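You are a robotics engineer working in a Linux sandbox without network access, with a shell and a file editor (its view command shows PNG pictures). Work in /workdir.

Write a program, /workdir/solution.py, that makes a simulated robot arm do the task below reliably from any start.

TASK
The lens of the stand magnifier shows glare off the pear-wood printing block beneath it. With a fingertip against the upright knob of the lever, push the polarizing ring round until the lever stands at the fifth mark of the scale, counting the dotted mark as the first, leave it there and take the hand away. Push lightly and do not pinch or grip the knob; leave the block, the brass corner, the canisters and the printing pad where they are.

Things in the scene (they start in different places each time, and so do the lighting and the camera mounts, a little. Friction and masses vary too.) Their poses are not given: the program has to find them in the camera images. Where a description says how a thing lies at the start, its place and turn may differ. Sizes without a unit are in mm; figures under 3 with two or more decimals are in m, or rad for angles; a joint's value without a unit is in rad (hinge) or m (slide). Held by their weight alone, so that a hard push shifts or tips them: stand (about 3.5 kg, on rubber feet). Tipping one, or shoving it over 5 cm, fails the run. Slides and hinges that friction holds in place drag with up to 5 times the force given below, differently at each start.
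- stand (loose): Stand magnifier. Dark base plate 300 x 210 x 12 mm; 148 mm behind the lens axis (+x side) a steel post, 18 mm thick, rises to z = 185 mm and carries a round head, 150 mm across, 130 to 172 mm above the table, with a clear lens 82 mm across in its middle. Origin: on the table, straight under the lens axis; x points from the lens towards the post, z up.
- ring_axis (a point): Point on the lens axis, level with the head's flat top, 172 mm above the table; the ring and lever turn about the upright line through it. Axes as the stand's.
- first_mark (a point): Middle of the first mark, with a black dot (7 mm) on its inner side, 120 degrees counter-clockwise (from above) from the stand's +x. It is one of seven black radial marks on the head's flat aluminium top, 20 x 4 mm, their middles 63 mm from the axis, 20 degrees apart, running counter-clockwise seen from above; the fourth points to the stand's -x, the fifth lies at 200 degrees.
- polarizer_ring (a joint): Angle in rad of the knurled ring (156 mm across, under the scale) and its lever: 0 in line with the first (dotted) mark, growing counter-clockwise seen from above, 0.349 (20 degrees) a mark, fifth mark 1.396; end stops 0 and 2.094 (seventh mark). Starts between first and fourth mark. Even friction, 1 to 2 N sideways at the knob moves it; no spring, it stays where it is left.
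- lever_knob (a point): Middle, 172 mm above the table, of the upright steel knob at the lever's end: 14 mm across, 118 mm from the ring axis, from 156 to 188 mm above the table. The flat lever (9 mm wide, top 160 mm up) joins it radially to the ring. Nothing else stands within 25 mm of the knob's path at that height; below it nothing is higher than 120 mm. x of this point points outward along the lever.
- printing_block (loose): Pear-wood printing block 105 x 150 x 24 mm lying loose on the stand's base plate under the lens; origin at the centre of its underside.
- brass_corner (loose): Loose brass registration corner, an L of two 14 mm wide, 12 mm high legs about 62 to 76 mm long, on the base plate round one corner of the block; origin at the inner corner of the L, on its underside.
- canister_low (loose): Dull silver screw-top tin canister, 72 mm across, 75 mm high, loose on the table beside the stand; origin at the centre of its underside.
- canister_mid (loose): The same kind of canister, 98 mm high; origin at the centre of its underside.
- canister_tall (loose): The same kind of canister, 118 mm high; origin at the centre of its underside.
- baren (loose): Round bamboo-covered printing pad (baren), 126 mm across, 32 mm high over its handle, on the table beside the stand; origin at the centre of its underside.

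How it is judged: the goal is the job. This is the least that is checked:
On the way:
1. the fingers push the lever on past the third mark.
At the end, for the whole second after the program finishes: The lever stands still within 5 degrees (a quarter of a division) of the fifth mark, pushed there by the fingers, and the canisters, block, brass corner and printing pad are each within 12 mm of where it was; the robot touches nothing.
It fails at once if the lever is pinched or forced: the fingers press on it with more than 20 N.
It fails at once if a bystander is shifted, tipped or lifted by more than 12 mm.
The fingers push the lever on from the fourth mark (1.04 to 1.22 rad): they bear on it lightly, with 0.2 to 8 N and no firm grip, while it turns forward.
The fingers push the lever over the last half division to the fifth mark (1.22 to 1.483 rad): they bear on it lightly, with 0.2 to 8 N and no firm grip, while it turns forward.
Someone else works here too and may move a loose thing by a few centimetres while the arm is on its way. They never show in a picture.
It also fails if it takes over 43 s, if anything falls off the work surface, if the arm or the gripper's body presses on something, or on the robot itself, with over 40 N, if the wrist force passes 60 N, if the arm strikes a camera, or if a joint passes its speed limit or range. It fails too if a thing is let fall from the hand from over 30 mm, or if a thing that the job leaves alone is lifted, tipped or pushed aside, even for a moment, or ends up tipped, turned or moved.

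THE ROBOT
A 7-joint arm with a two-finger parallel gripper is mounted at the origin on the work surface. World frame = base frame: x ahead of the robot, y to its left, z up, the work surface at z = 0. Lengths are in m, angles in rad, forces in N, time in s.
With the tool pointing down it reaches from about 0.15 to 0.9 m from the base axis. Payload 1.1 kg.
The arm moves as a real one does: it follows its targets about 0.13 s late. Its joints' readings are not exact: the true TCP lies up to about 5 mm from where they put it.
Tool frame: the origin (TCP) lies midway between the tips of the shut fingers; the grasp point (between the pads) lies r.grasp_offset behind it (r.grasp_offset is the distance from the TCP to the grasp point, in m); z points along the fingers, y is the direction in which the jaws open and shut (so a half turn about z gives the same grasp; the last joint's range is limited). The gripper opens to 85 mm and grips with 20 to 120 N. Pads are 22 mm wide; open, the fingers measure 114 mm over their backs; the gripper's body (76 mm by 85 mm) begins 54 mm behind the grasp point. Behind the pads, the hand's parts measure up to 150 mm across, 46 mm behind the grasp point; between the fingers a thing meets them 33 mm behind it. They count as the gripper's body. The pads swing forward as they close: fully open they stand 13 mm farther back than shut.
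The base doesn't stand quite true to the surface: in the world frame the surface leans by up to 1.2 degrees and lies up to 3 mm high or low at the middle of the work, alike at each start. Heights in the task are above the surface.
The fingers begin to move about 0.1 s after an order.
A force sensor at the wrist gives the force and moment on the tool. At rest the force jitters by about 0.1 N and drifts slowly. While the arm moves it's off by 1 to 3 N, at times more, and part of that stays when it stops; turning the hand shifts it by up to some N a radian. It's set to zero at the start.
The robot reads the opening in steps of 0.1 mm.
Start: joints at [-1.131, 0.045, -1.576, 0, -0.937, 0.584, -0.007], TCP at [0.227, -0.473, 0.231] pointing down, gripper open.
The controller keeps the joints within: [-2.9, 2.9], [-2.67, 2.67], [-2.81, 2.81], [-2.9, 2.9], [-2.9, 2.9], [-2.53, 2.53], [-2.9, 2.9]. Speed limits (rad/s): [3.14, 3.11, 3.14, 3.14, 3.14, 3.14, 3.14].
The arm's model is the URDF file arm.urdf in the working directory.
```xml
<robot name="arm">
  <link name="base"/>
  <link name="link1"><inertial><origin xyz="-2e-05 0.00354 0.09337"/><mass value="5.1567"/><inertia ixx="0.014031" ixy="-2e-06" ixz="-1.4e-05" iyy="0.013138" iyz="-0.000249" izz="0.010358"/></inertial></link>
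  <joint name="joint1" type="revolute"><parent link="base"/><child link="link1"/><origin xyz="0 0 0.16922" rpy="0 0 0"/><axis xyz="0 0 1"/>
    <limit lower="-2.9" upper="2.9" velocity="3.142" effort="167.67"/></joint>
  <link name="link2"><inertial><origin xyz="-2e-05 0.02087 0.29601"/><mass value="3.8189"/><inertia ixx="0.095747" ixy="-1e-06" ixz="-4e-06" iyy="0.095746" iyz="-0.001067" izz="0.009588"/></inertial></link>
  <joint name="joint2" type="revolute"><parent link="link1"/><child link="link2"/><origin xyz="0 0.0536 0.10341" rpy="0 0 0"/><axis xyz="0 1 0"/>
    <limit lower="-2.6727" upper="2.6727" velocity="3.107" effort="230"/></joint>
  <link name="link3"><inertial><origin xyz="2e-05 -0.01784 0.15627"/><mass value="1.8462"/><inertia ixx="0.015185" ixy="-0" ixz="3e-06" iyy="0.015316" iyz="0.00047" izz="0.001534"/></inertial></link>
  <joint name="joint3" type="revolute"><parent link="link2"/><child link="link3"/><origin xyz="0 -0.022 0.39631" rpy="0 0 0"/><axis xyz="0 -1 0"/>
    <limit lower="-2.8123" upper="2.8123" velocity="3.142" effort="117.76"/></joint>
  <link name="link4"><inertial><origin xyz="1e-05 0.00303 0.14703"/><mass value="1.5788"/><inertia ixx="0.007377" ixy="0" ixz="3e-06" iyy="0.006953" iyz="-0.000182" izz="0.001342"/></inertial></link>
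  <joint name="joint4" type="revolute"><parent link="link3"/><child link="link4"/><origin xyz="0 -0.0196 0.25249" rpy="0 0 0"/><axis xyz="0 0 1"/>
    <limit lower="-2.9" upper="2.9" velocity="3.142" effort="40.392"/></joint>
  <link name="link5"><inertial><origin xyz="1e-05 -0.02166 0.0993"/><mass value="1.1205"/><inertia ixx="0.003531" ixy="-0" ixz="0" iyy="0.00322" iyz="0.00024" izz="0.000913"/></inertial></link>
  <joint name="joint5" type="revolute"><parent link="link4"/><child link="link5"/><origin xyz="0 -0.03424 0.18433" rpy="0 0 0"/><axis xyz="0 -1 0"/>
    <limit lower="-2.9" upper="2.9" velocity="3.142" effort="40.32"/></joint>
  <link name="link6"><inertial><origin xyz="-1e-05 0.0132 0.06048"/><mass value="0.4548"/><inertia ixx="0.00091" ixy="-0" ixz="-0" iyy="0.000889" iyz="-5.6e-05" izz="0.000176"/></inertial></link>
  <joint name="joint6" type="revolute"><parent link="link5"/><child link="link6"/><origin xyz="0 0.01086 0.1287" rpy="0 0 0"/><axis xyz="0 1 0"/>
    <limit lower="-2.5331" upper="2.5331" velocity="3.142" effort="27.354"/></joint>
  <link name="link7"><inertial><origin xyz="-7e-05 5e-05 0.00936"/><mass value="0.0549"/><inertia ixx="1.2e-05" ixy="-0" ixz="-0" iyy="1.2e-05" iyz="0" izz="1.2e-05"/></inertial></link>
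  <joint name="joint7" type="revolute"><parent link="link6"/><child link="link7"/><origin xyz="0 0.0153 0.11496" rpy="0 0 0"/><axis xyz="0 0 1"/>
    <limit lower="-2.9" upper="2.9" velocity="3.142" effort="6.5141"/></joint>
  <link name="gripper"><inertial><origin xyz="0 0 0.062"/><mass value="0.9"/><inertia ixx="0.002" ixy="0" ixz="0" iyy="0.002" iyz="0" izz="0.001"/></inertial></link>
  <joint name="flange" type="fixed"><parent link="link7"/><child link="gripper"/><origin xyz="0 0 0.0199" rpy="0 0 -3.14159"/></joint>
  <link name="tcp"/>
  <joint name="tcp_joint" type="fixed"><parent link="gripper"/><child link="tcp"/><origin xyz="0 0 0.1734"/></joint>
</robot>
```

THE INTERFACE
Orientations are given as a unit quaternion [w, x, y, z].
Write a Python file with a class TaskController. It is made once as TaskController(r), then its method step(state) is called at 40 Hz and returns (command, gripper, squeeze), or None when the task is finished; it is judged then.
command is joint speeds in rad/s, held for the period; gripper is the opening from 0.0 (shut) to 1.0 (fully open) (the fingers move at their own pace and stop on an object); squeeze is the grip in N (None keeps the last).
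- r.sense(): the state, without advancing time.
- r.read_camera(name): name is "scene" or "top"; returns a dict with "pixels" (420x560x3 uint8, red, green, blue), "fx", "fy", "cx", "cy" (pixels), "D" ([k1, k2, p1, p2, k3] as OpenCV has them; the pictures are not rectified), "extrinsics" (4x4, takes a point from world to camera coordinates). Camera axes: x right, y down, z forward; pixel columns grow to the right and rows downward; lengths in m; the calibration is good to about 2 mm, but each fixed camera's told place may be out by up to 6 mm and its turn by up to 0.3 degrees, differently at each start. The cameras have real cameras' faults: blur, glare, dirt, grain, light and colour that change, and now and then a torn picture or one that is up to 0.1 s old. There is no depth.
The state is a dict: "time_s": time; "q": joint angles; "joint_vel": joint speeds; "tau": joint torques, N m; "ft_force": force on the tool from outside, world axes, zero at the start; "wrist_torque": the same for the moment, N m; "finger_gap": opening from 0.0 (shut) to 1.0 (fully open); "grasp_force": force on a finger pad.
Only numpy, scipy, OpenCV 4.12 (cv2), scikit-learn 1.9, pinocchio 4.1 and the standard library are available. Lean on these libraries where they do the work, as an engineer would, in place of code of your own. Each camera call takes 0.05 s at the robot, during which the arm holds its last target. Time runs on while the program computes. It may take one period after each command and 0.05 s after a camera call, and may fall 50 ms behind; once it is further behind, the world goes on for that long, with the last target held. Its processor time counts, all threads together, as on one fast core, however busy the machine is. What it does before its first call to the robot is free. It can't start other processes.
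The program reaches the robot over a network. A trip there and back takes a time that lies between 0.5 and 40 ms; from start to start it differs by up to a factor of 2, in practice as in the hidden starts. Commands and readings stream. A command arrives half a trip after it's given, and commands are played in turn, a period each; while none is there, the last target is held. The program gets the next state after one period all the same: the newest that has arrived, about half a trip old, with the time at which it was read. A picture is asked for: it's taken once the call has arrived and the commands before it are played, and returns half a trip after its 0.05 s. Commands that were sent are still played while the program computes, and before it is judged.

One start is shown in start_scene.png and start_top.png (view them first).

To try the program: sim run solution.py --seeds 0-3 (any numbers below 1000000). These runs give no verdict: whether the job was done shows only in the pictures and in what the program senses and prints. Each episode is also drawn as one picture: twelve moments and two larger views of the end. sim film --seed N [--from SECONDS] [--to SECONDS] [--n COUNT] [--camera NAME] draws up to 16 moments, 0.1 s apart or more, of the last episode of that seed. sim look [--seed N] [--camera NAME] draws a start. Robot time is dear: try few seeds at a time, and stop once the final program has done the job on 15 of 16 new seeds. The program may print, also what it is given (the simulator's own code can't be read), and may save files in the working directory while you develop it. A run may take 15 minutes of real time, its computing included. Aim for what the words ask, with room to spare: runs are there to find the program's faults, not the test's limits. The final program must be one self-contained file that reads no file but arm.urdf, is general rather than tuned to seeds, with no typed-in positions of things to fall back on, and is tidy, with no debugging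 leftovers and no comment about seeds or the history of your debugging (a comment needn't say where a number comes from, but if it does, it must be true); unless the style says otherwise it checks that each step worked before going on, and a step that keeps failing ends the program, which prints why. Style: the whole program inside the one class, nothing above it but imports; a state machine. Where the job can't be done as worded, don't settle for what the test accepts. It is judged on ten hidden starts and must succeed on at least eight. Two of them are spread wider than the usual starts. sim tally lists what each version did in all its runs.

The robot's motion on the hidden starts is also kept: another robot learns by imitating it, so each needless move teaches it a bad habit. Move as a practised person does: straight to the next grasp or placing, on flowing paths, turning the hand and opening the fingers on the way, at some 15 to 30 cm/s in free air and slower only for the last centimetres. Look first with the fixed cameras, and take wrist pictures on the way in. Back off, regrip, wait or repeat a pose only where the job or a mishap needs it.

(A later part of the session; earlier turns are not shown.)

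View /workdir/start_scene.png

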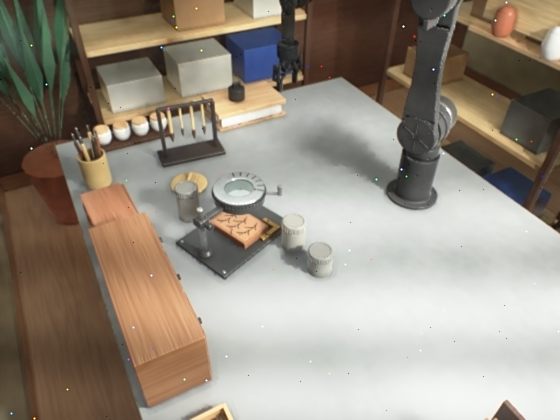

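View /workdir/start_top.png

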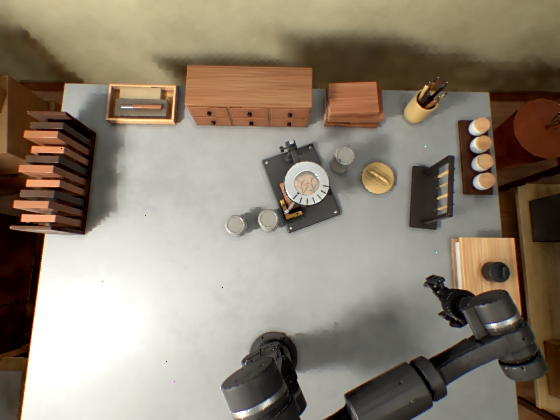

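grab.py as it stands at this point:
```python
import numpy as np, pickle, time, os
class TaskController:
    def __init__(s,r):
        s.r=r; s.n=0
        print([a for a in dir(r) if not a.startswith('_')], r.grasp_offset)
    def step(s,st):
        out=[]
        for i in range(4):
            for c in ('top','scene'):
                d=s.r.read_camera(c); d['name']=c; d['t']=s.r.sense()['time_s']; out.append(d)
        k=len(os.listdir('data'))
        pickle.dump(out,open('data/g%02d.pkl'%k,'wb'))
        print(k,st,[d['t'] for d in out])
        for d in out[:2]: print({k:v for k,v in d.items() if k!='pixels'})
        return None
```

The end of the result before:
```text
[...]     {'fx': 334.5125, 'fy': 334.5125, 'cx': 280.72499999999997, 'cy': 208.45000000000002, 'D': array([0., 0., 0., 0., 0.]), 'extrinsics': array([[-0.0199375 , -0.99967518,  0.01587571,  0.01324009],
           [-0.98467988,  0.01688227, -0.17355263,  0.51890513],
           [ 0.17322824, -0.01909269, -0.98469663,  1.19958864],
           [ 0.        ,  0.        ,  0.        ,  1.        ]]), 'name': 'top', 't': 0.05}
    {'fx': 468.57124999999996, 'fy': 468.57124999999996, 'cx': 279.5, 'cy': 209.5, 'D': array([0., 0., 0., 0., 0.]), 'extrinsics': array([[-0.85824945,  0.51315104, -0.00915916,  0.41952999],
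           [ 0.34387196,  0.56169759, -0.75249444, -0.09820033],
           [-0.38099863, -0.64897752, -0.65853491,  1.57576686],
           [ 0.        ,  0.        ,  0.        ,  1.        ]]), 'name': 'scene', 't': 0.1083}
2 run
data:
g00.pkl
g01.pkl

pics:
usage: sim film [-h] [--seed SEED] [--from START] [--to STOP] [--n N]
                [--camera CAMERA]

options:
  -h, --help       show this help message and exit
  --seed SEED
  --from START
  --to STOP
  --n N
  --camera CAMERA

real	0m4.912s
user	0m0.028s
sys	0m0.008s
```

```bash
cd /workdir; sed -i '/print/d' grab.py; sim run grab.py --seeds 2-19 | tail -3; cat > mont.py <<'E'
import pickle,numpy as np,cv2,glob
fs=sorted(glob.glob('data/g*.pkl'))
for name,j,box in (('top',0,(170,90,410,290)),('scene',1,(120,120,400,340))):
    t=[]
    for f in fs:
        im=pickle.load(open(f,'rb'))[j]['pixels'][box[1]:box[3],box[0]:box[2],::-1]
        t.append(cv2.resize(im,None,fx=1.5,fy=1.5,interpolation=cv2.INTER_CUBIC))
    cv2.imwrite('m_%s.png'%name,np.vstack([np.hstack(t[i:i+5]) for i in range(0,20,5)]))
E
python3 mont.py; ls pics
```

View /workdir/m_top.png

View /workdir/m_scene.png

```text
seed 19: ran (1.72 s)
  peaks (forces smoothed over 0.04 s; joint_speed as a share of its limit): {'wrist_N': 0.03, 'joint_speed': 0.0}
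18 run
```

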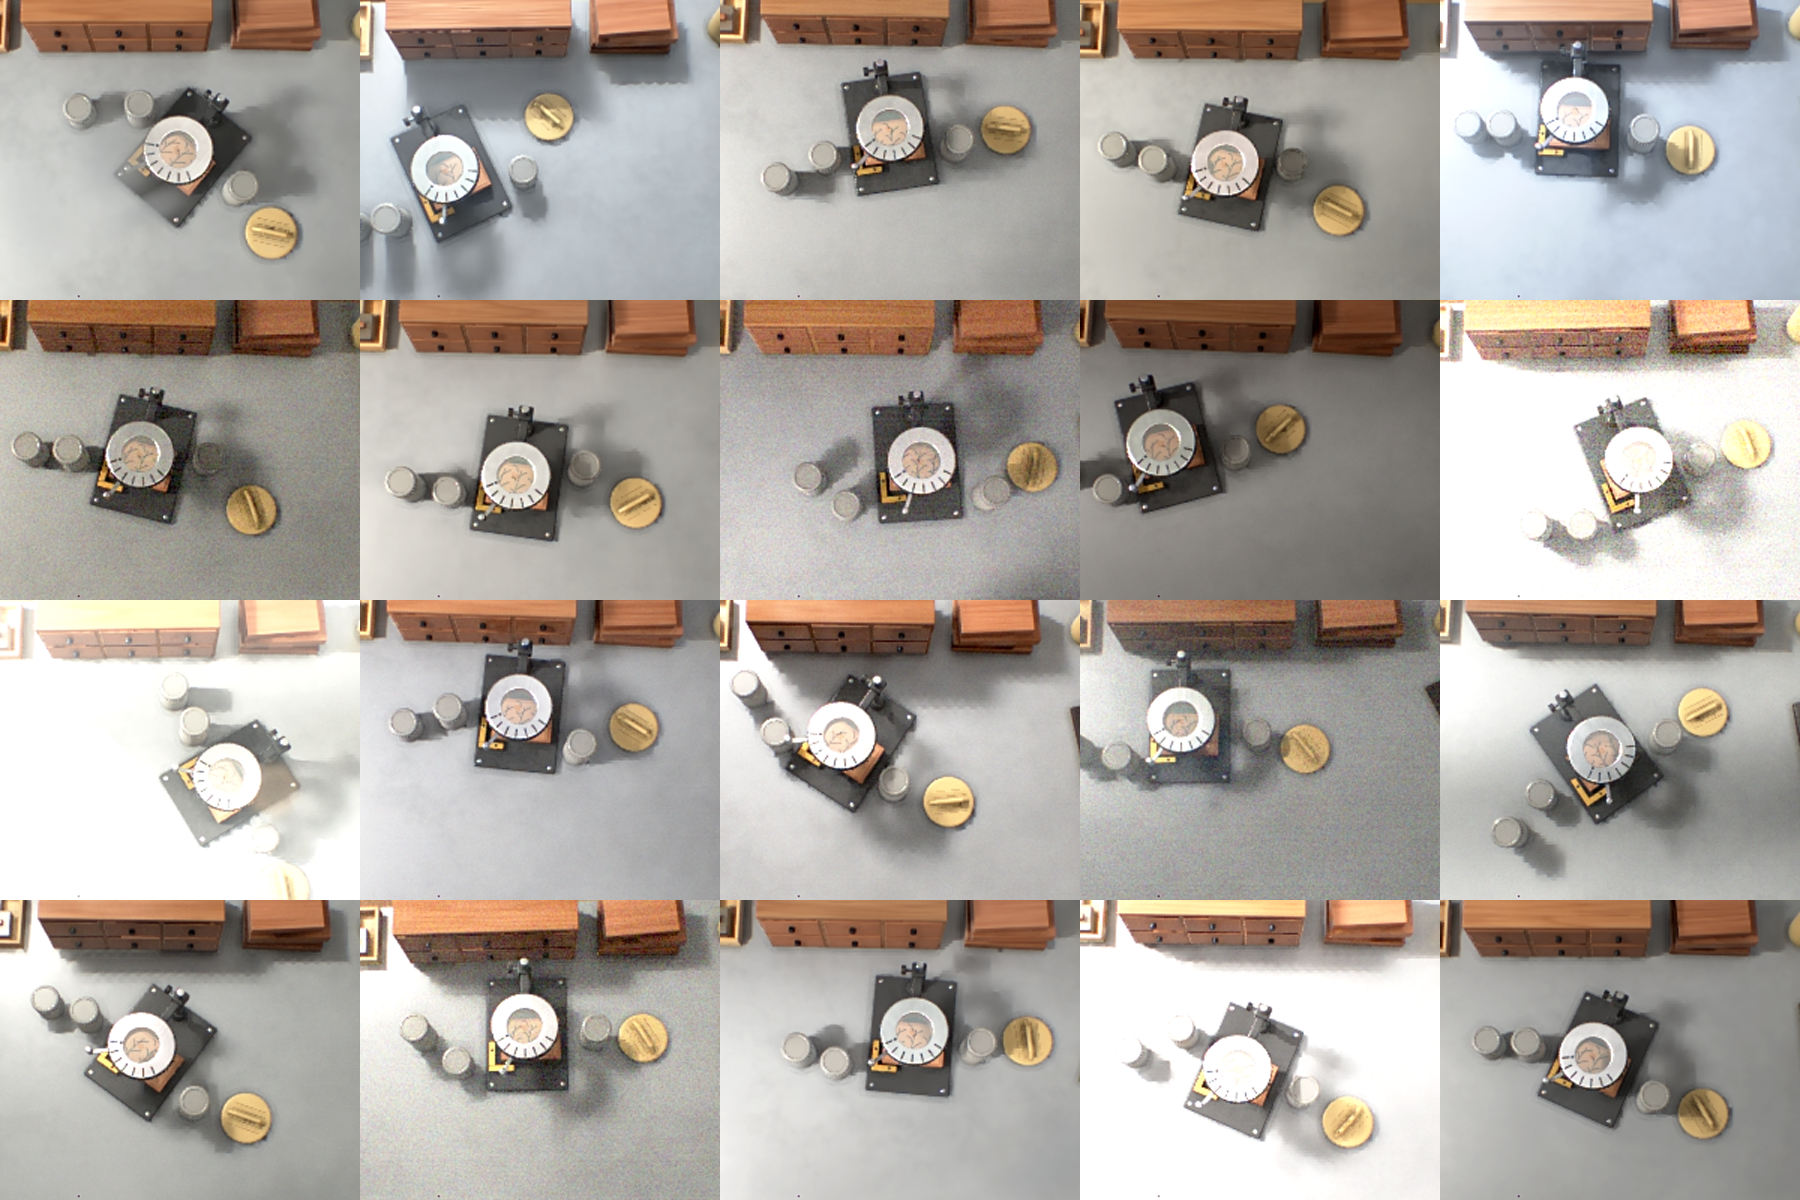

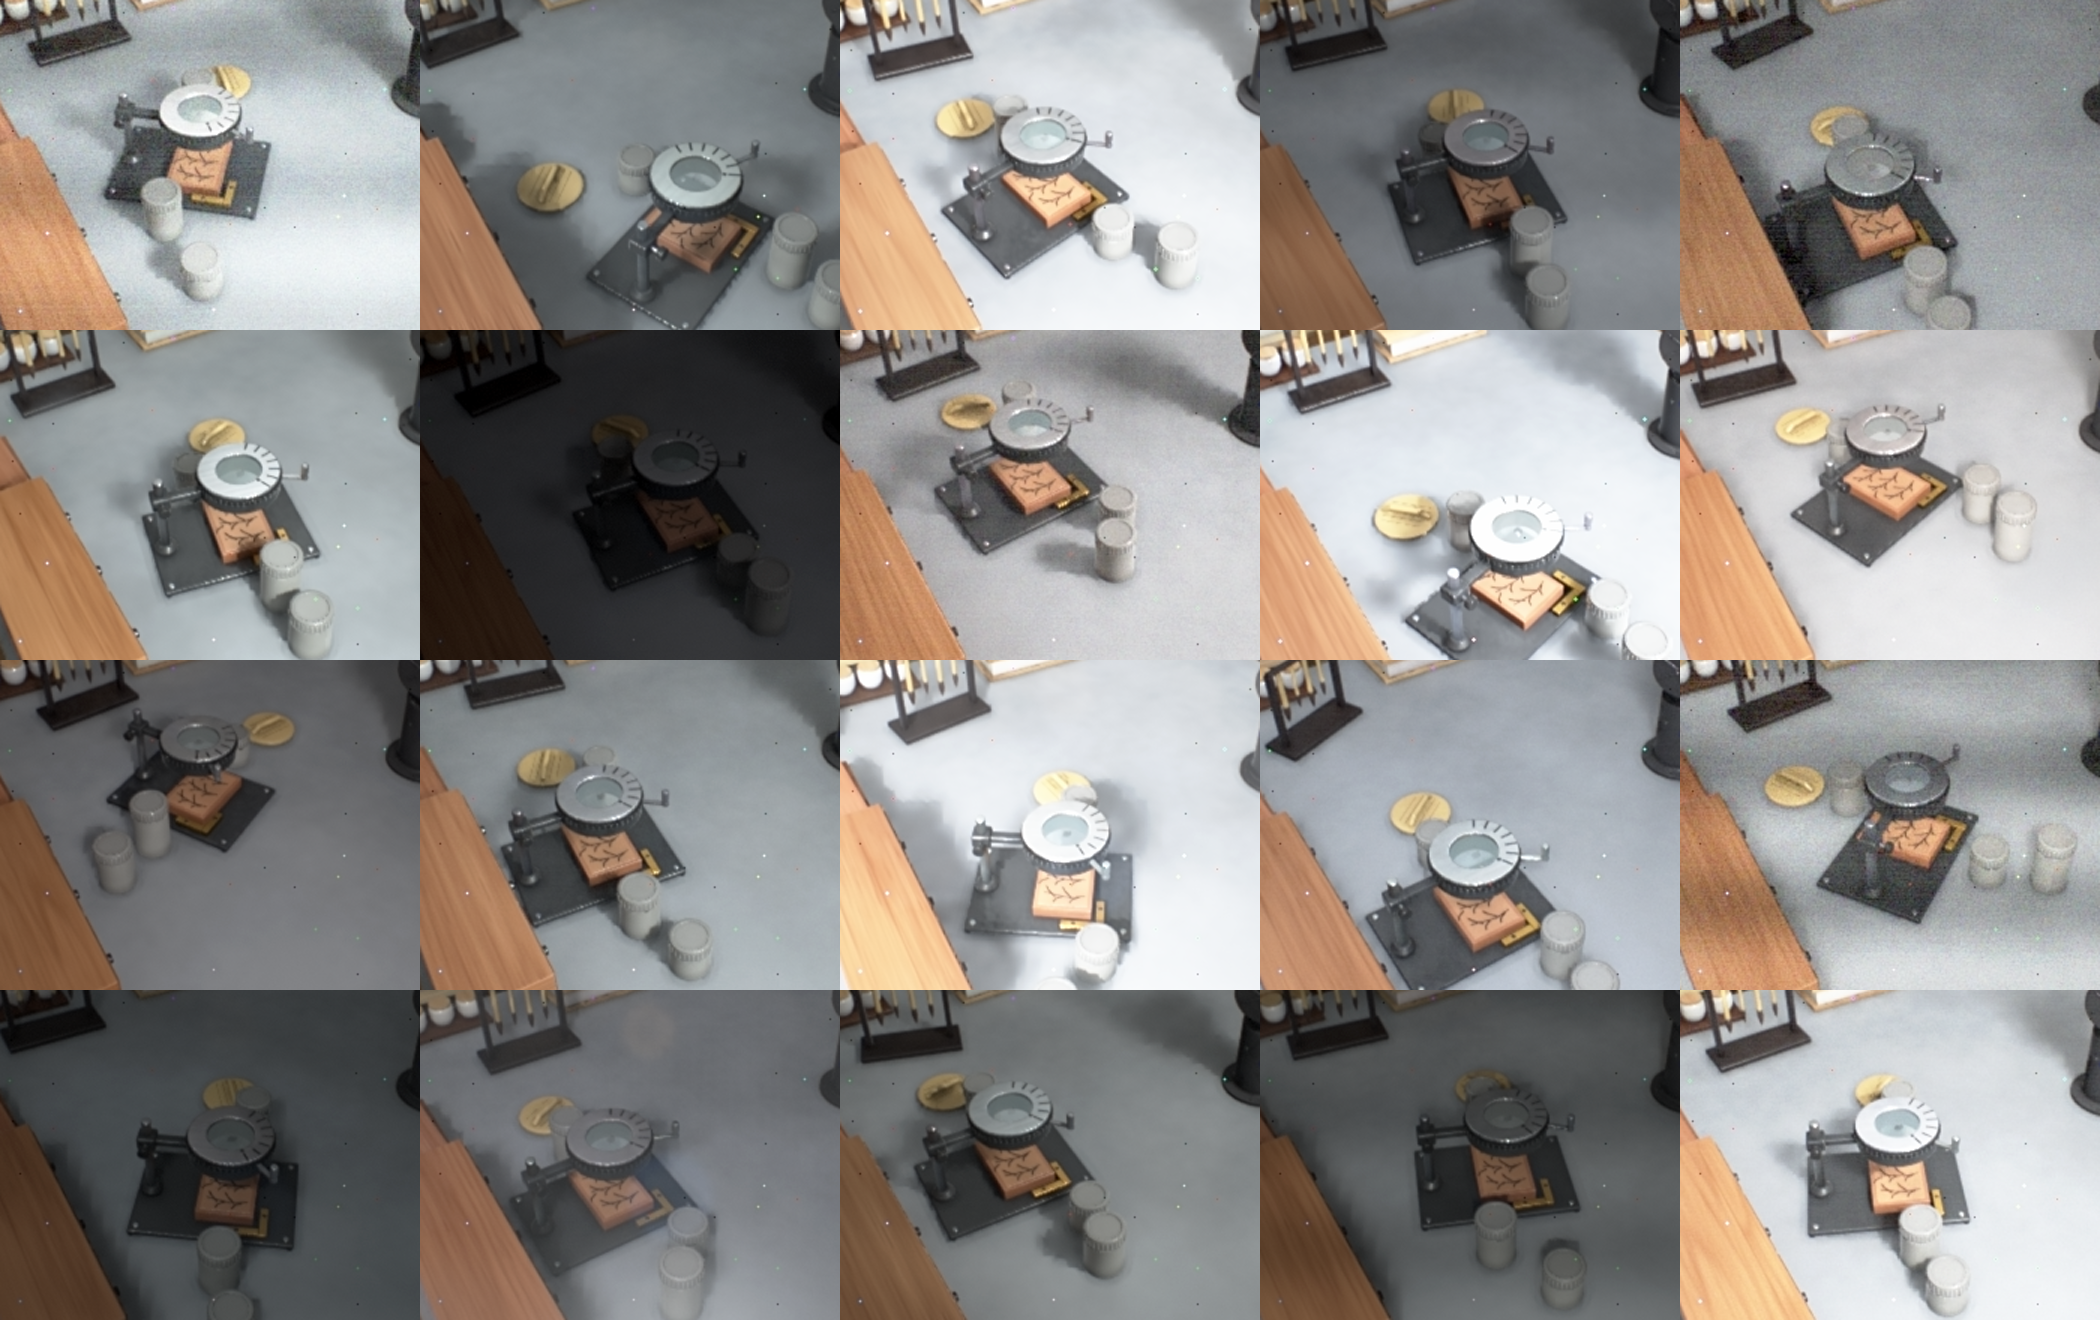

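```bash
cd /workdir; cat > z.py <<'E'
import pickle,numpy as np,cv2,glob
c={0:((288,192),(253,195)),10:((322,208),(253,177)),9:((303,197),(257,188)),6:((274,207),(290,207)),17:((289,185),(235,210)),4:((261,163),(247,233))}
rows=[]
for k,(a,b) in c.items():
    D=pickle.load(open('data/g%02d.pkl'%k,'rb'))
    r=[]
    for j,p in ((0,a),(1,b)):
        ims=[d['pixels'].astype(float) for d in D[j::2]]
        print(k,j,[round(i.mean(),1) for i in ims], np.linalg.inv(D[j]['extrinsics'])[:3,3].round(3),D[j]['D'],D[j]['fx'])
        for im in (ims[0],np.mean(ims,0)):
            im=im[p[1]-55:p[1]+55,p[0]-55:p[0]+55,::-1]
            im=np.clip(im*255/np.percentile(im,99.5),0,255).astype('u1')
            r.append(cv2.resize(im,None,fx=4,fy=4,interpolation=cv2.INTER_CUBIC))
    rows.append(np.hstack(r))
cv2.imwrite('z0.png',np.vstack(rows[:3]));cv2.imwrite('z1.png',np.vstack(rows[3:]))
E
python3 z.py
```

View /workdir/z0.png

View /workdir/z1.png

```text
0 0 [np.float64(125.6), np.float64(125.6), np.float64(125.6), np.float64(125.6)] [0.321 0.016 1.25 ] [0. 0. 0. 0. 0.] 334.5125
0 1 [np.float64(148.3), np.float64(143.9), np.float64(147.0), np.float64(152.2)] [0.991 0.885 1.006] [0. 0. 0. 0. 0.] 468.57124999999996
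10 0 [np.float64(205.1), np.float64(199.9), np.float64(203.3), np.float64(211.5)] [0.31  0.019 1.282] [0. 0. 0. 0. 0.] 334.5125
10 1 [np.float64(79.0), np.float64(71.6), np.float64(71.6), np.float64(71.6)] [0.986 0.901 0.99 ] [0. 0. 0. 0. 0.] 468.57124999999996
9 0 [np.float64(184.8), np.float64(184.7), np.float64(184.7), np.float64(184.8)] [0.314 0.027 1.276] [0. 0. 0. 0. 0.] 334.5125
9 1 [np.float64(161.5), np.float64(164.0), np.float64(148.9), np.float64(148.8)] [0.999 0.891 0.978] [0. 0. 0. 0. 0.] 468.57124999999996
6 0 [np.float64(120.6), np.float64(120.3), np.float64(120.1), np.float64(120.1)] [0.3   0.018 1.255] [0. 0. 0. 0. 0.] 334.5125
6 1 [np.float64(24.3), np.float64(25.4), np.float64(23.8), np.float64(24.3)] [0.986 0.867 0.967] [0. 0. 0. 0. 0.] 468.57124999999996
17 0 [np.float64(131.5), np.float64(130.9), np.float64(129.0), np.float64(128.2)] [0.341 0.039 1.261] [0. 0. 0. 0. 0.] 334.5125
17 1 [np.float64(87.7), np.float64(98.7), np.float64(90.7), np.float64(83.0)] [1.004 0.869 0.991] [0. 0. 0. 0. 0.] 468.57124999999996
4 0 [np.float64(153.7), np.float64(153.7), np.float64(153.7), np.float64(153.7)] [0.313 0.039 1.262] [0. 0. 0. 0. 0.] 334.5125
4 1 [np.float64(107.8), np.float64(107.7), np.float64(113.6), np.float64(107.4)] [0.998 0.872 0.992] [0. 0. 0. 0. 0.] 468.57124999999996
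```

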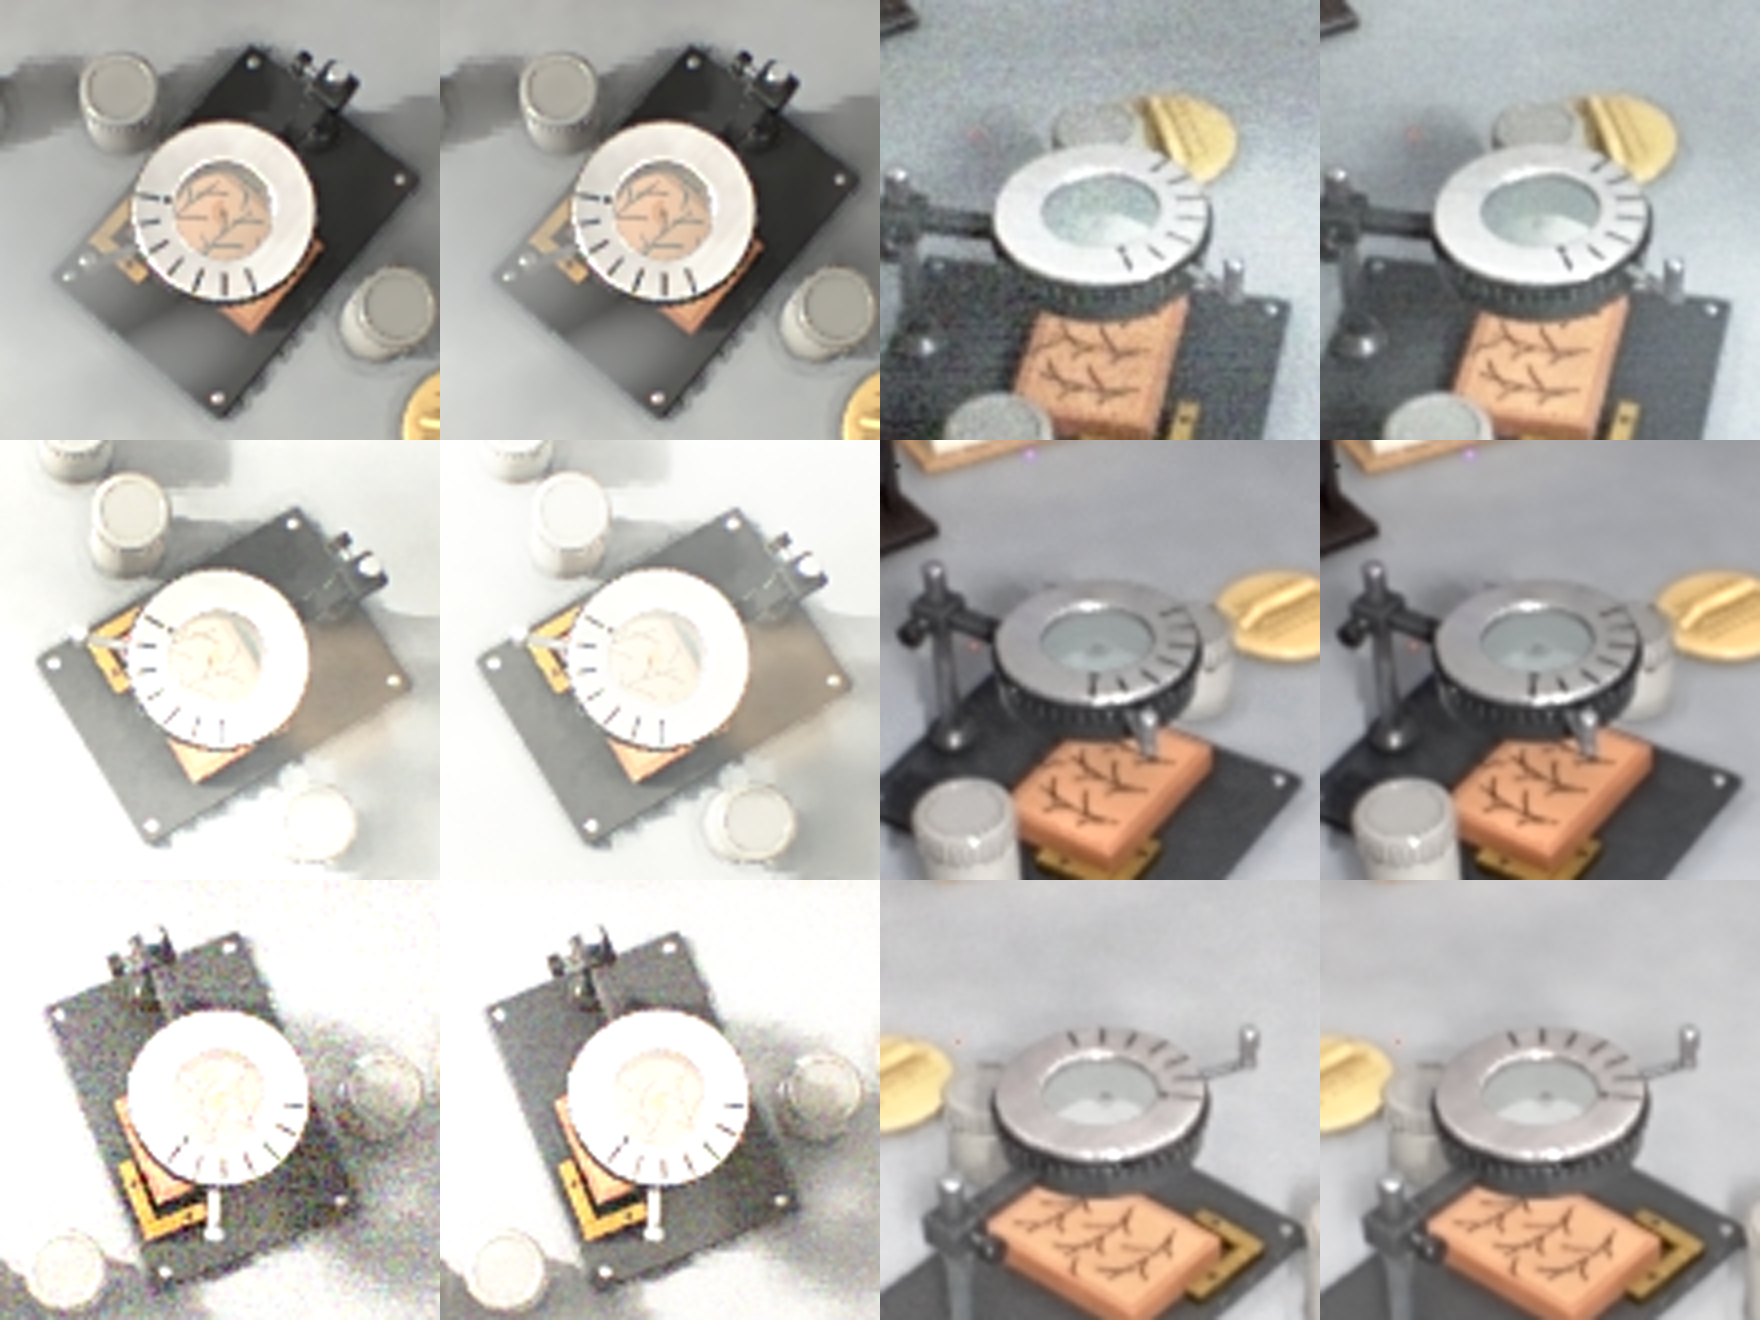

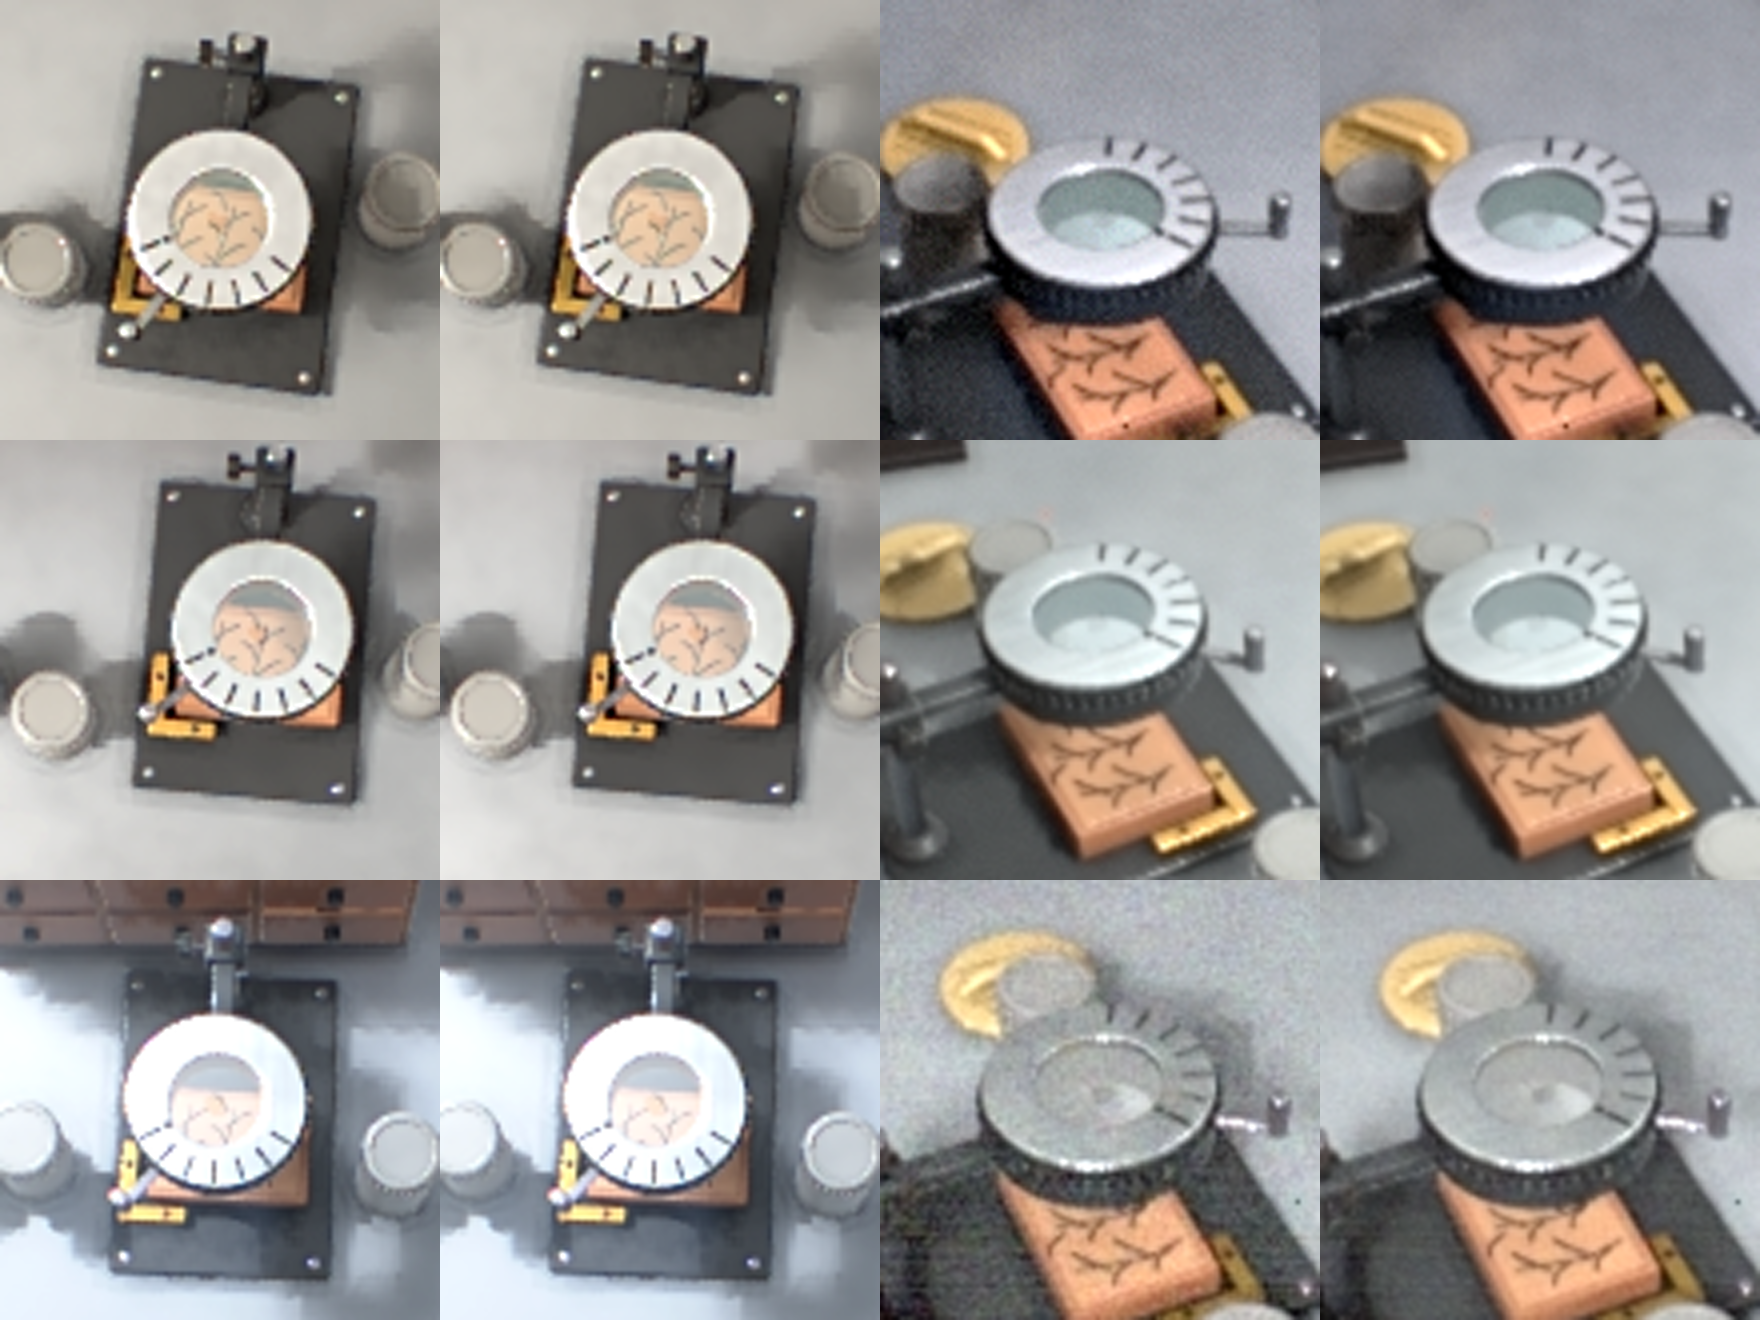

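```bash
cd /workdir; cat > vis.py <<'E'
import cv2
import numpy as np
from scipy.optimize import minimize


class Vision:
    HEAD_Z, HEAD_R, LENS_R = 0.172, 0.075, 0.041
    FIRST_MARK, DIVISION = np.radians(120), np.radians(20)
    KNOB_ARM, KNOB_R, KNOB_TOP, LEVER_Z = 0.118, 0.007, 0.188, 0.160
    PLATE = (-0.115, 0.185, 0.105, 0.012)

    def __init__(self):
        self.build_probes()

    @staticmethod
    def polar(r, angle, z, side=0.0):
        r, angle, z, side = np.broadcast_arrays(r, angle, z, side)
        c, s = np.cos(angle), np.sin(angle)
        return np.stack([r * c - side * s, r * s + side * c, z], -1)

    def build_probes(self):
        a = (self.FIRST_MARK + self.DIVISION * np.arange(7))[:, None]
        along = np.linspace(0.055, 0.069, 4)
        self.mark_probes = np.stack([self.polar(along, a, self.HEAD_Z, s) for s in (-0.006, 0, 0.006)])
        a = np.radians(np.arange(10, 360, 20))[:, None] + np.radians([-3, 3])
        self.rim_probes = np.stack([self.polar(self.HEAD_R + d, a, self.HEAD_Z) for d in (-0.003, 0.003)])
        self.lens_probes = np.stack([self.polar(self.LENS_R + d, a, self.HEAD_Z) for d in (0.003, -0.003)])
        x0, x1, w, z = self.PLATE
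        pl = []
        for d in (0.008, -0.008):
            pl.append([[[x, s * (w + d), z]] for x in np.linspace(x0 + 0.03, x1 - 0.03, 6) for s in (-1, 1)]
                      + [[[x, y, z]] for x in (x0 - d, x1 + d) for y in np.linspace(-0.07, 0.07, 4)])
        self.plate_probes = np.array(pl)

    def prepare(self, shot):
        K = np.array([[shot["fx"], 0, shot["cx"]], [0, shot["fy"], shot["cy"]], [0, 0, 1]])
        px = shot["pixels"]
        if np.any(shot["D"]):
            px = cv2.undistort(px, K, np.asarray(shot["D"], float))
        E = np.asarray(shot["extrinsics"])
        log = np.log(np.arange(256, dtype=np.float32) + 10)
        return {"P": K @ E[:3], "eye": -E[:3, :3].T @ E[:3, 3],
                "grey": cv2.LUT(cv2.cvtColor(px, cv2.COLOR_RGB2GRAY), log),
                "blue": cv2.LUT(np.ascontiguousarray(px[..., 2]), log)}

    @staticmethod
    def sample(view, poses, points, channel="grey"):
        poses = np.atleast_2d(poses)
        T = np.tile(np.eye(4), (len(poses), 1, 1))
        T[:, 0, 0] = T[:, 1, 1] = np.cos(poses[:, 2])
        T[:, 1, 0] = np.sin(poses[:, 2])
        T[:, 0, 1] = -T[:, 1, 0]
        T[:, :2, 3] = poses[:, :2]
        M = (view["P"] @ T).astype(np.float32)
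        h = M[:, :, :3] @ points.reshape(-1, 3).T.astype(np.float32) + M[:, :, 3:]
        v = cv2.remap(view[channel], h[:, 0] / h[:, 2], h[:, 1] / h[:, 2], cv2.INTER_LINEAR, borderMode=cv2.BORDER_REPLICATE)
        return v.reshape((len(poses),) + points.shape[:-1])

    @staticmethod
    def soft(x, scale):
        return x / (np.abs(x) + scale)

    def mark_score(self, view, poses):
        v = self.sample(view, poses, self.mark_probes).mean(-1)
        l, r = v[:, 0] - v[:, 1], v[:, 2] - v[:, 1]
        return self.soft((l + r) / 2 - 0.25*np.abs(l - r), 0.15).mean(-1)

    def edge_score(self, view, poses, probes):
        v = self.sample(view, poses, probes).mean(-1)
        return self.soft(v[:, 0] - v[:, 1], 0.4).mean(-1)

    def head_score(self, view, poses):
        return self.mark_score(view, poses) + self.edge_score(view, poses, self.rim_probes) + 0.5 * self.edge_score(view, poses, self.lens_probes)

    def head_candidates(self, view, count=4):
        cell, x0, y0, size = 0.004, 0.1, -0.6, (210, 300)
        H = view["P"] @ np.array([[cell, 0, x0], [0, cell, y0], [0, 0, self.HEAD_Z], [0, 0, 1]])
        flat = cv2.warpPerspective(view["grey"], H, size, flags=cv2.INTER_LINEAR | cv2.WARP_INVERSE_MAP, borderMode=cv2.BORDER_REPLICATE)
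        gx, gy = cv2.Sobel(flat, -1, 1, 0), cv2.Sobel(flat, -1, 0, 1)
        norm = np.hypot(gx, gy) + 0.6
        y, x = np.mgrid[-22:23, -22:23] * cell
        r = np.hypot(x, y) + 1e-9
        ring = (np.exp(-((r - self.LENS_R) / cell) ** 2) - np.exp(-((r - self.HEAD_R) / cell) ** 2)) / r
        votes = cv2.filter2D(gx / norm, -1, ring * x) + cv2.filter2D(gy / norm, -1, ring * y)
        found = []
        for _ in range(count):
            at = cv2.minMaxLoc(votes)[3]
            found.append(np.array([x0, y0]) + cell * np.array(at))
            cv2.circle(votes, at, 5, -1e3, -1)
        return found

    @staticmethod
    def grid(centre, *offsets):
        return np.asarray(centre) + np.stack(np.meshgrid(*offsets), -1).reshape(-1, 3)

    def refine(self, view, pose, reach=0.004):
        d = np.arange(-reach, reach + 1e-6, 0.002)
        poses = self.grid(pose, d, d, np.radians([-2, 0, 2]))
        pose = poses[np.argmax(self.head_score(view, poses))]
        for step in (0.001, 0.0005, 0.00025):
            d = step * np.arange(-1, 2)
            for _ in range(2):
                poses = self.grid(pose, d, d, d / 0.063)
                pose = poses[np.argmax(self.head_score(view, poses))]
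        return pose

    def find_stand(self, view):
        best = []
        for xy in self.head_candidates(view):
            poses = self.grid([*xy, 0], [0], [0], np.radians(np.arange(-180, 180, 2)))
            s = self.mark_score(view, poses) + self.edge_score(view, poses, self.plate_probes)
            p = poses[np.argmax(s)]
            best.append((s.max() + self.edge_score(view, p, self.rim_probes)[0], p))
        return self.refine(view, max(best, key=lambda b: b[0])[1])

    def lever_profile(self, view, pose, angles):
        poses = self.grid(pose, [0], [0], self.FIRST_MARK + angles)
        along = np.linspace(0.084, 0.108, 8).reshape(4, 2)
        bar = np.stack([self.polar(along, 0, self.LEVER_Z, s) for s in (-0.009, -0.002, 0.002, 0.009)])
        v = self.sample(view, poses, bar, "blue").mean(-1)
        l, r = v[:, 1] - v[:, 0], v[:, 2] - v[:, 3]
        bright = self.soft((l + r) / 2 - 0.3 * np.abs(l - r), 0.25).mean(-1)
        dark = self.soft(-(l + r) / 2 - 0.3 * np.abs(l - r), 0.25).mean(-1)
        return bright, dark

    def knob_profile(self, view, pose, angles):
        """Contrast round the knob's outline."""
        centres = self.polar(self.KNOB_ARM, pose[2] + self.FIRST_MARK + angles, 0) + [pose[0], pose[1], 0]
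        to_eye = view["eye"] - centres.mean(0) - [0, 0, self.HEAD_Z]
        az = np.arctan2(to_eye[1], to_eye[0])
        steep = to_eye[2] / np.linalg.norm(to_eye)
        if steep > 0.85:
            a = np.radians(np.arange(0, 360, 45))[:, None] + np.radians([-10, 10])
            pts = np.stack([self.polar(r, a, 0.183) for r in (0.003, 0.0115)])
            v = self.sample(view, centres, pts, "blue").mean(-1)
            return self.soft(v[:, 0] - v[:, 1], 0.25).mean(-1)
        z = np.linspace(0.160, 0.186, 9).reshape(3, 3)
        pts = np.stack([self.polar(0, az, z, s) for s in (-0.0105, -0.004, 0.004, 0.0105)])
        v = self.sample(view, centres, pts, "grey").mean(-1)
        l, r = v[:, 1] - v[:, 0], v[:, 2] - v[:, 3]
        return self.soft(np.sqrt(np.abs(l * r)), 0.2).mean(-1)
E
cat > tv.py <<'E'
import pickle,numpy as np,cv2,glob,time,sys
from vis import Vision
V=Vision(); A=np.radians(np.arange(-10,130.1,0.5)); tiles=[]
def rect(shot,view,p,z,n=280):
    c,s=np.cos(p[2]),np.sin(p[2]); k=0.0015
    G=np.array([[0,-k,k*n*.55],[-k,0,k*n/2],[0,0,z],[0,0,1]])
    T=np.array([[c,-s,0,p[0]],[s,c,0,p[1]],[0,0,1,0],[0,0,0,1]])
    im=cv2.warpPerspective(shot['pixels'],view['P']@T@G,(n,n),flags=cv2.INTER_CUBIC|cv2.WARP_INVERSE_MAP)[...,::-1]
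    return np.clip(im*(255/np.percentile(im,99)),0,255).astype('u1')
if __name__=='__main__':
  pl=[]
  for f in sorted(glob.glob('data/g*.pkl')):
    D=pickle.load(open(f,'rb')); R={0:[],1:[]}
    for i,d in enumerate(D):
        t=time.process_time(); v=V.prepare(d); p=V.find_stand(v); dt=time.process_time()-t
        b,dk=V.lever_profile(v,p,A); k=V.knob_profile(v,p,A)
        R[i%2].append([*(p[:2]*1e3),np.degrees(p[2]),V.mark_score(v,p)[0],V.edge_score(v,p,V.rim_probes)[0],V.edge_score(v,p,V.plate_probes)[0],np.degrees(A[b.argmax()]),b.max(),np.degrees(A[dk.argmax()]),dk.max(),np.degrees(A[k.argmax()]),k.max()])
        if i==0: pl.append(rect(d,v,p,0.012))
    for j in (0,1): print(f[5:8],j,' '.join('%6.2f'%x for x in np.median(R[j],0)),'|',np.ptp(R[j],axis=0)[[0,1,2,6,10]].round(1),round(dt,3))
  cv2.imwrite('pl.png',cv2.resize(np.mean(pl,0).astype('u1'),None,fx=3,fy=3))
E
python3 tv.py
```

View /workdir/pl.png

```text
g00 0 566.00 -34.75 -40.23   0.74   0.67   0.35 113.00   0.24  23.00   0.13  32.50   0.38 | [0. 0. 0. 0. 0.] 0.012
g00 1 552.88 -38.50 -38.57   0.57   0.41   0.34 106.25   0.27  20.25   0.30  31.50   0.51 | [0.2 0.  0.2 1.  0.5] 0.012
g01 0 522.00 188.75  24.23   0.72   0.65   0.34  34.50   0.72  40.50   0.40  34.50   0.78 | [0. 0. 0. 0. 0.] 0.012
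g01 1 532.75 189.00  24.86   0.70   0.45   0.33  25.50   0.16  32.00   0.36  34.50   0.62 | [0. 0. 0. 0. 0.] 0.012
g02 0 599.25  12.50  10.68   0.77   0.71   0.21  10.50   0.75  41.00   0.46   9.50   0.76 | [0. 0. 0. 0. 0.] 0.012
g02 1 599.50  16.50  11.32   0.59   0.31   0.34 124.00   0.26   9.00   0.39   7.00   0.65 | [0.  0.5 0.2 0.5 0. ] 0.012
g03 0 535.75  59.00 -11.32   0.76   0.71   0.31  26.00   0.71  18.50   0.55  25.00   0.69 | [0. 0. 0. 0. 0.] 0.01
g03 1 539.12  61.00 -27.55   0.47   0.31   0.29  35.00   0.32  43.00   0.48  40.50   0.63 | [0.2 0.5 0.5 0.  0.5] 0.01
g04 0 648.75  65.50  -1.55   0.70   0.65   0.16  19.50   0.55  49.50   0.21  18.50   0.64 | [0. 0. 0. 0. 0.] 0.011
g04 1 650.88  63.13  -0.23   0.59   0.37   0.42  17.25   0.55  23.00   0.32  15.00   0.64 | [0.2 0.5 0.2 1.  0. ] 0.011
g05 0 559.00  55.88 -12.23   0.77   0.70   0.39  37.00   0.59  69.75   0.37  35.00   0.76 | [0.  0.2 0.2 0.5 0.5] 0.011
g05 1 554.25  67.50 -11.77   0.65   0.49   0.23  36.50   0.30 123.00   0.33  32.50   0.65 | [0. 0. 0. 0. 0.] 0.011
g06 0 502.50  38.75  -5.77   0.79   0.71   0.45  30.00   0.71  47.00   0.30  28.50   0.78 | [0. 0. 0. 0. 0.] 0.011
g06 1 499.75  44.50  -4.45   0.64   0.43   0.32 112.25   0.17  28.00   0.25  26.50   0.69 | [0.2 0.2 0.2 1.5 0.5] 0.011
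g07 0 547.25 -86.50   4.89   0.77   0.72   0.23  38.50   0.78  44.25   0.43  37.50   0.76 | [0.  0.5 0.5 0.5 0.5] 0.011
g07 1 552.50 -86.50   6.57   0.53   0.30   0.35 111.25   0.16  36.00   0.24  37.25   0.52 | [0.  0.8 0.5 0.5 0.5] 0.011
g08 0 575.25 179.00  17.36   0.77   0.74   0.18  16.00   0.84   8.50   0.72  14.50   0.82 | [0. 0. 0. 0. 0.] 0.011
g08 1 580.00 182.25  17.09   0.34   0.35   0.29 130.00   0.05 100.50   0.09  14.25   0.37 | [0.  0.  0.  0.  1.5] 0.011
g09 0 551.00 -75.75  20.80   0.58   0.55   0.25  34.50   0.76  39.75   0.50  33.00   0.71 | [0.2 0.5 0.2 1.  0. ] 0.011
g09 1 541.25 -70.25  22.23   0.54   0.25   0.34 107.75   0.16  33.00   0.31  34.50   0.52 | [0.2 0.  0.2 0.5 0. ] 0.011
g10 0 500.75 -124.25 -59.32   0.58   0.51   0.34  20.50   0.57  14.25   0.35  20.50   0.39 | [ 0.   0.8  0.2  0.  93. ] 0.011
g10 1 504.50 -129.50 -57.55   0.53   0.33   0.32  24.00   0.50  22.00   0.33  25.00   0.54 | [0. 0. 0. 0. 0.] 0.011
g11 0 645.00  10.63  -3.89   0.76   0.71   0.40  26.50   0.71  46.00   0.51  26.00   0.74 | [0.  0.5 0.5 0.5 0. ] 0.011
g11 1 646.88  18.00 -21.55   0.50   0.37   0.21  36.25   0.31  44.00   0.44  42.50   0.63 | [0.2 0.  0.  0.5 0. ] 0.011
g12 0 596.25  97.50 -31.77   0.62   0.62   0.22   8.00   0.58   3.00   0.30   7.50   0.61 | [0. 0. 0. 0. 0.] 0.011
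g12 1 598.75  99.50 -30.45   0.62   0.45   0.28   5.50   0.55   0.50   0.43   4.50   0.62 | [0.  0.5 0.4 0.5 0.5] 0.011
g13 0 634.25 151.75   0.45   0.69   0.62   0.14  25.00   0.61  36.50   0.27  23.50   0.66 | [0. 0. 0. 0. 0.] 0.011
g13 1 627.25 150.75   0.91   0.63   0.44   0.35  22.00   0.43  16.00   0.24  20.00   0.56 | [0. 0. 0. 0. 0.] 0.011
g14 0 545.50  10.25  37.77   0.76   0.64   0.25  32.50   0.76  38.50   0.42  31.50   0.77 | [0. 0. 0. 0. 0.] 0.01
g14 1 614.00 -529.62 -30.52   0.10   0.28   0.08  52.00   0.53  89.00   0.61  78.75   0.76 | [  1.5   1.  259.8 101.5  66.5] 0.01
g15 0 562.00  75.50 -34.91   0.75   0.66   0.25  12.50   0.65 102.75   0.20  12.00   0.57 | [0. 0. 0. 0. 0.] 0.012
g15 1 562.50  80.25 -33.77   0.60   0.32   0.39  10.00   0.61  27.75   0.51  10.50   0.70 | [0.3 0.2 0.2 0.  0. ] 0.012
g16 0 629.12  10.00   0.34   0.73   0.70   0.25  34.00   0.63  45.00   0.51  32.25   0.67 | [0.2 0.  0.2 0.5 0.5] 0.012
g16 1 635.00  27.50   1.25   0.51   0.24   0.25  32.00   0.31 120.00   0.18  36.50   0.46 | [119.  559.8  50.9  30.   11. ] 0.012
g17 0 596.00 -37.50  -3.55   0.77   0.70   0.42  12.50   0.60  40.50   0.48  12.00   0.73 | [0. 0. 0. 0. 0.] 0.012
g17 1 607.25 -43.25  -2.45   0.59   0.43   0.39  16.00   0.22 121.50   0.20   8.50   0.65 | [0. 0. 0. 0. 0.] 0.012
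g18 0 501.50  34.75 -40.91   0.47   0.57   0.10  57.50   0.67  52.00   0.30  56.50   0.65 | [0. 0. 0. 0. 0.] 0.012
g18 1 628.88 -563.12  73.43   0.04   0.18   0.21  41.25   0.50  22.50   0.46 106.75   0.77 | [2.  5.8 0.4 0.5 1. ] 0.012
g19 0 563.00  25.00 -23.32   0.77   0.73   0.37  23.50   0.54  16.50   0.26  23.50   0.66 | [0. 0. 0. 0. 0.] 0.012
g19 1 557.50  21.25 -22.00   0.57   0.43   0.31 115.75   0.15  15.50   0.20  21.75   0.51 | [ 0.  0.  0. 91.  1.] 0.012
```

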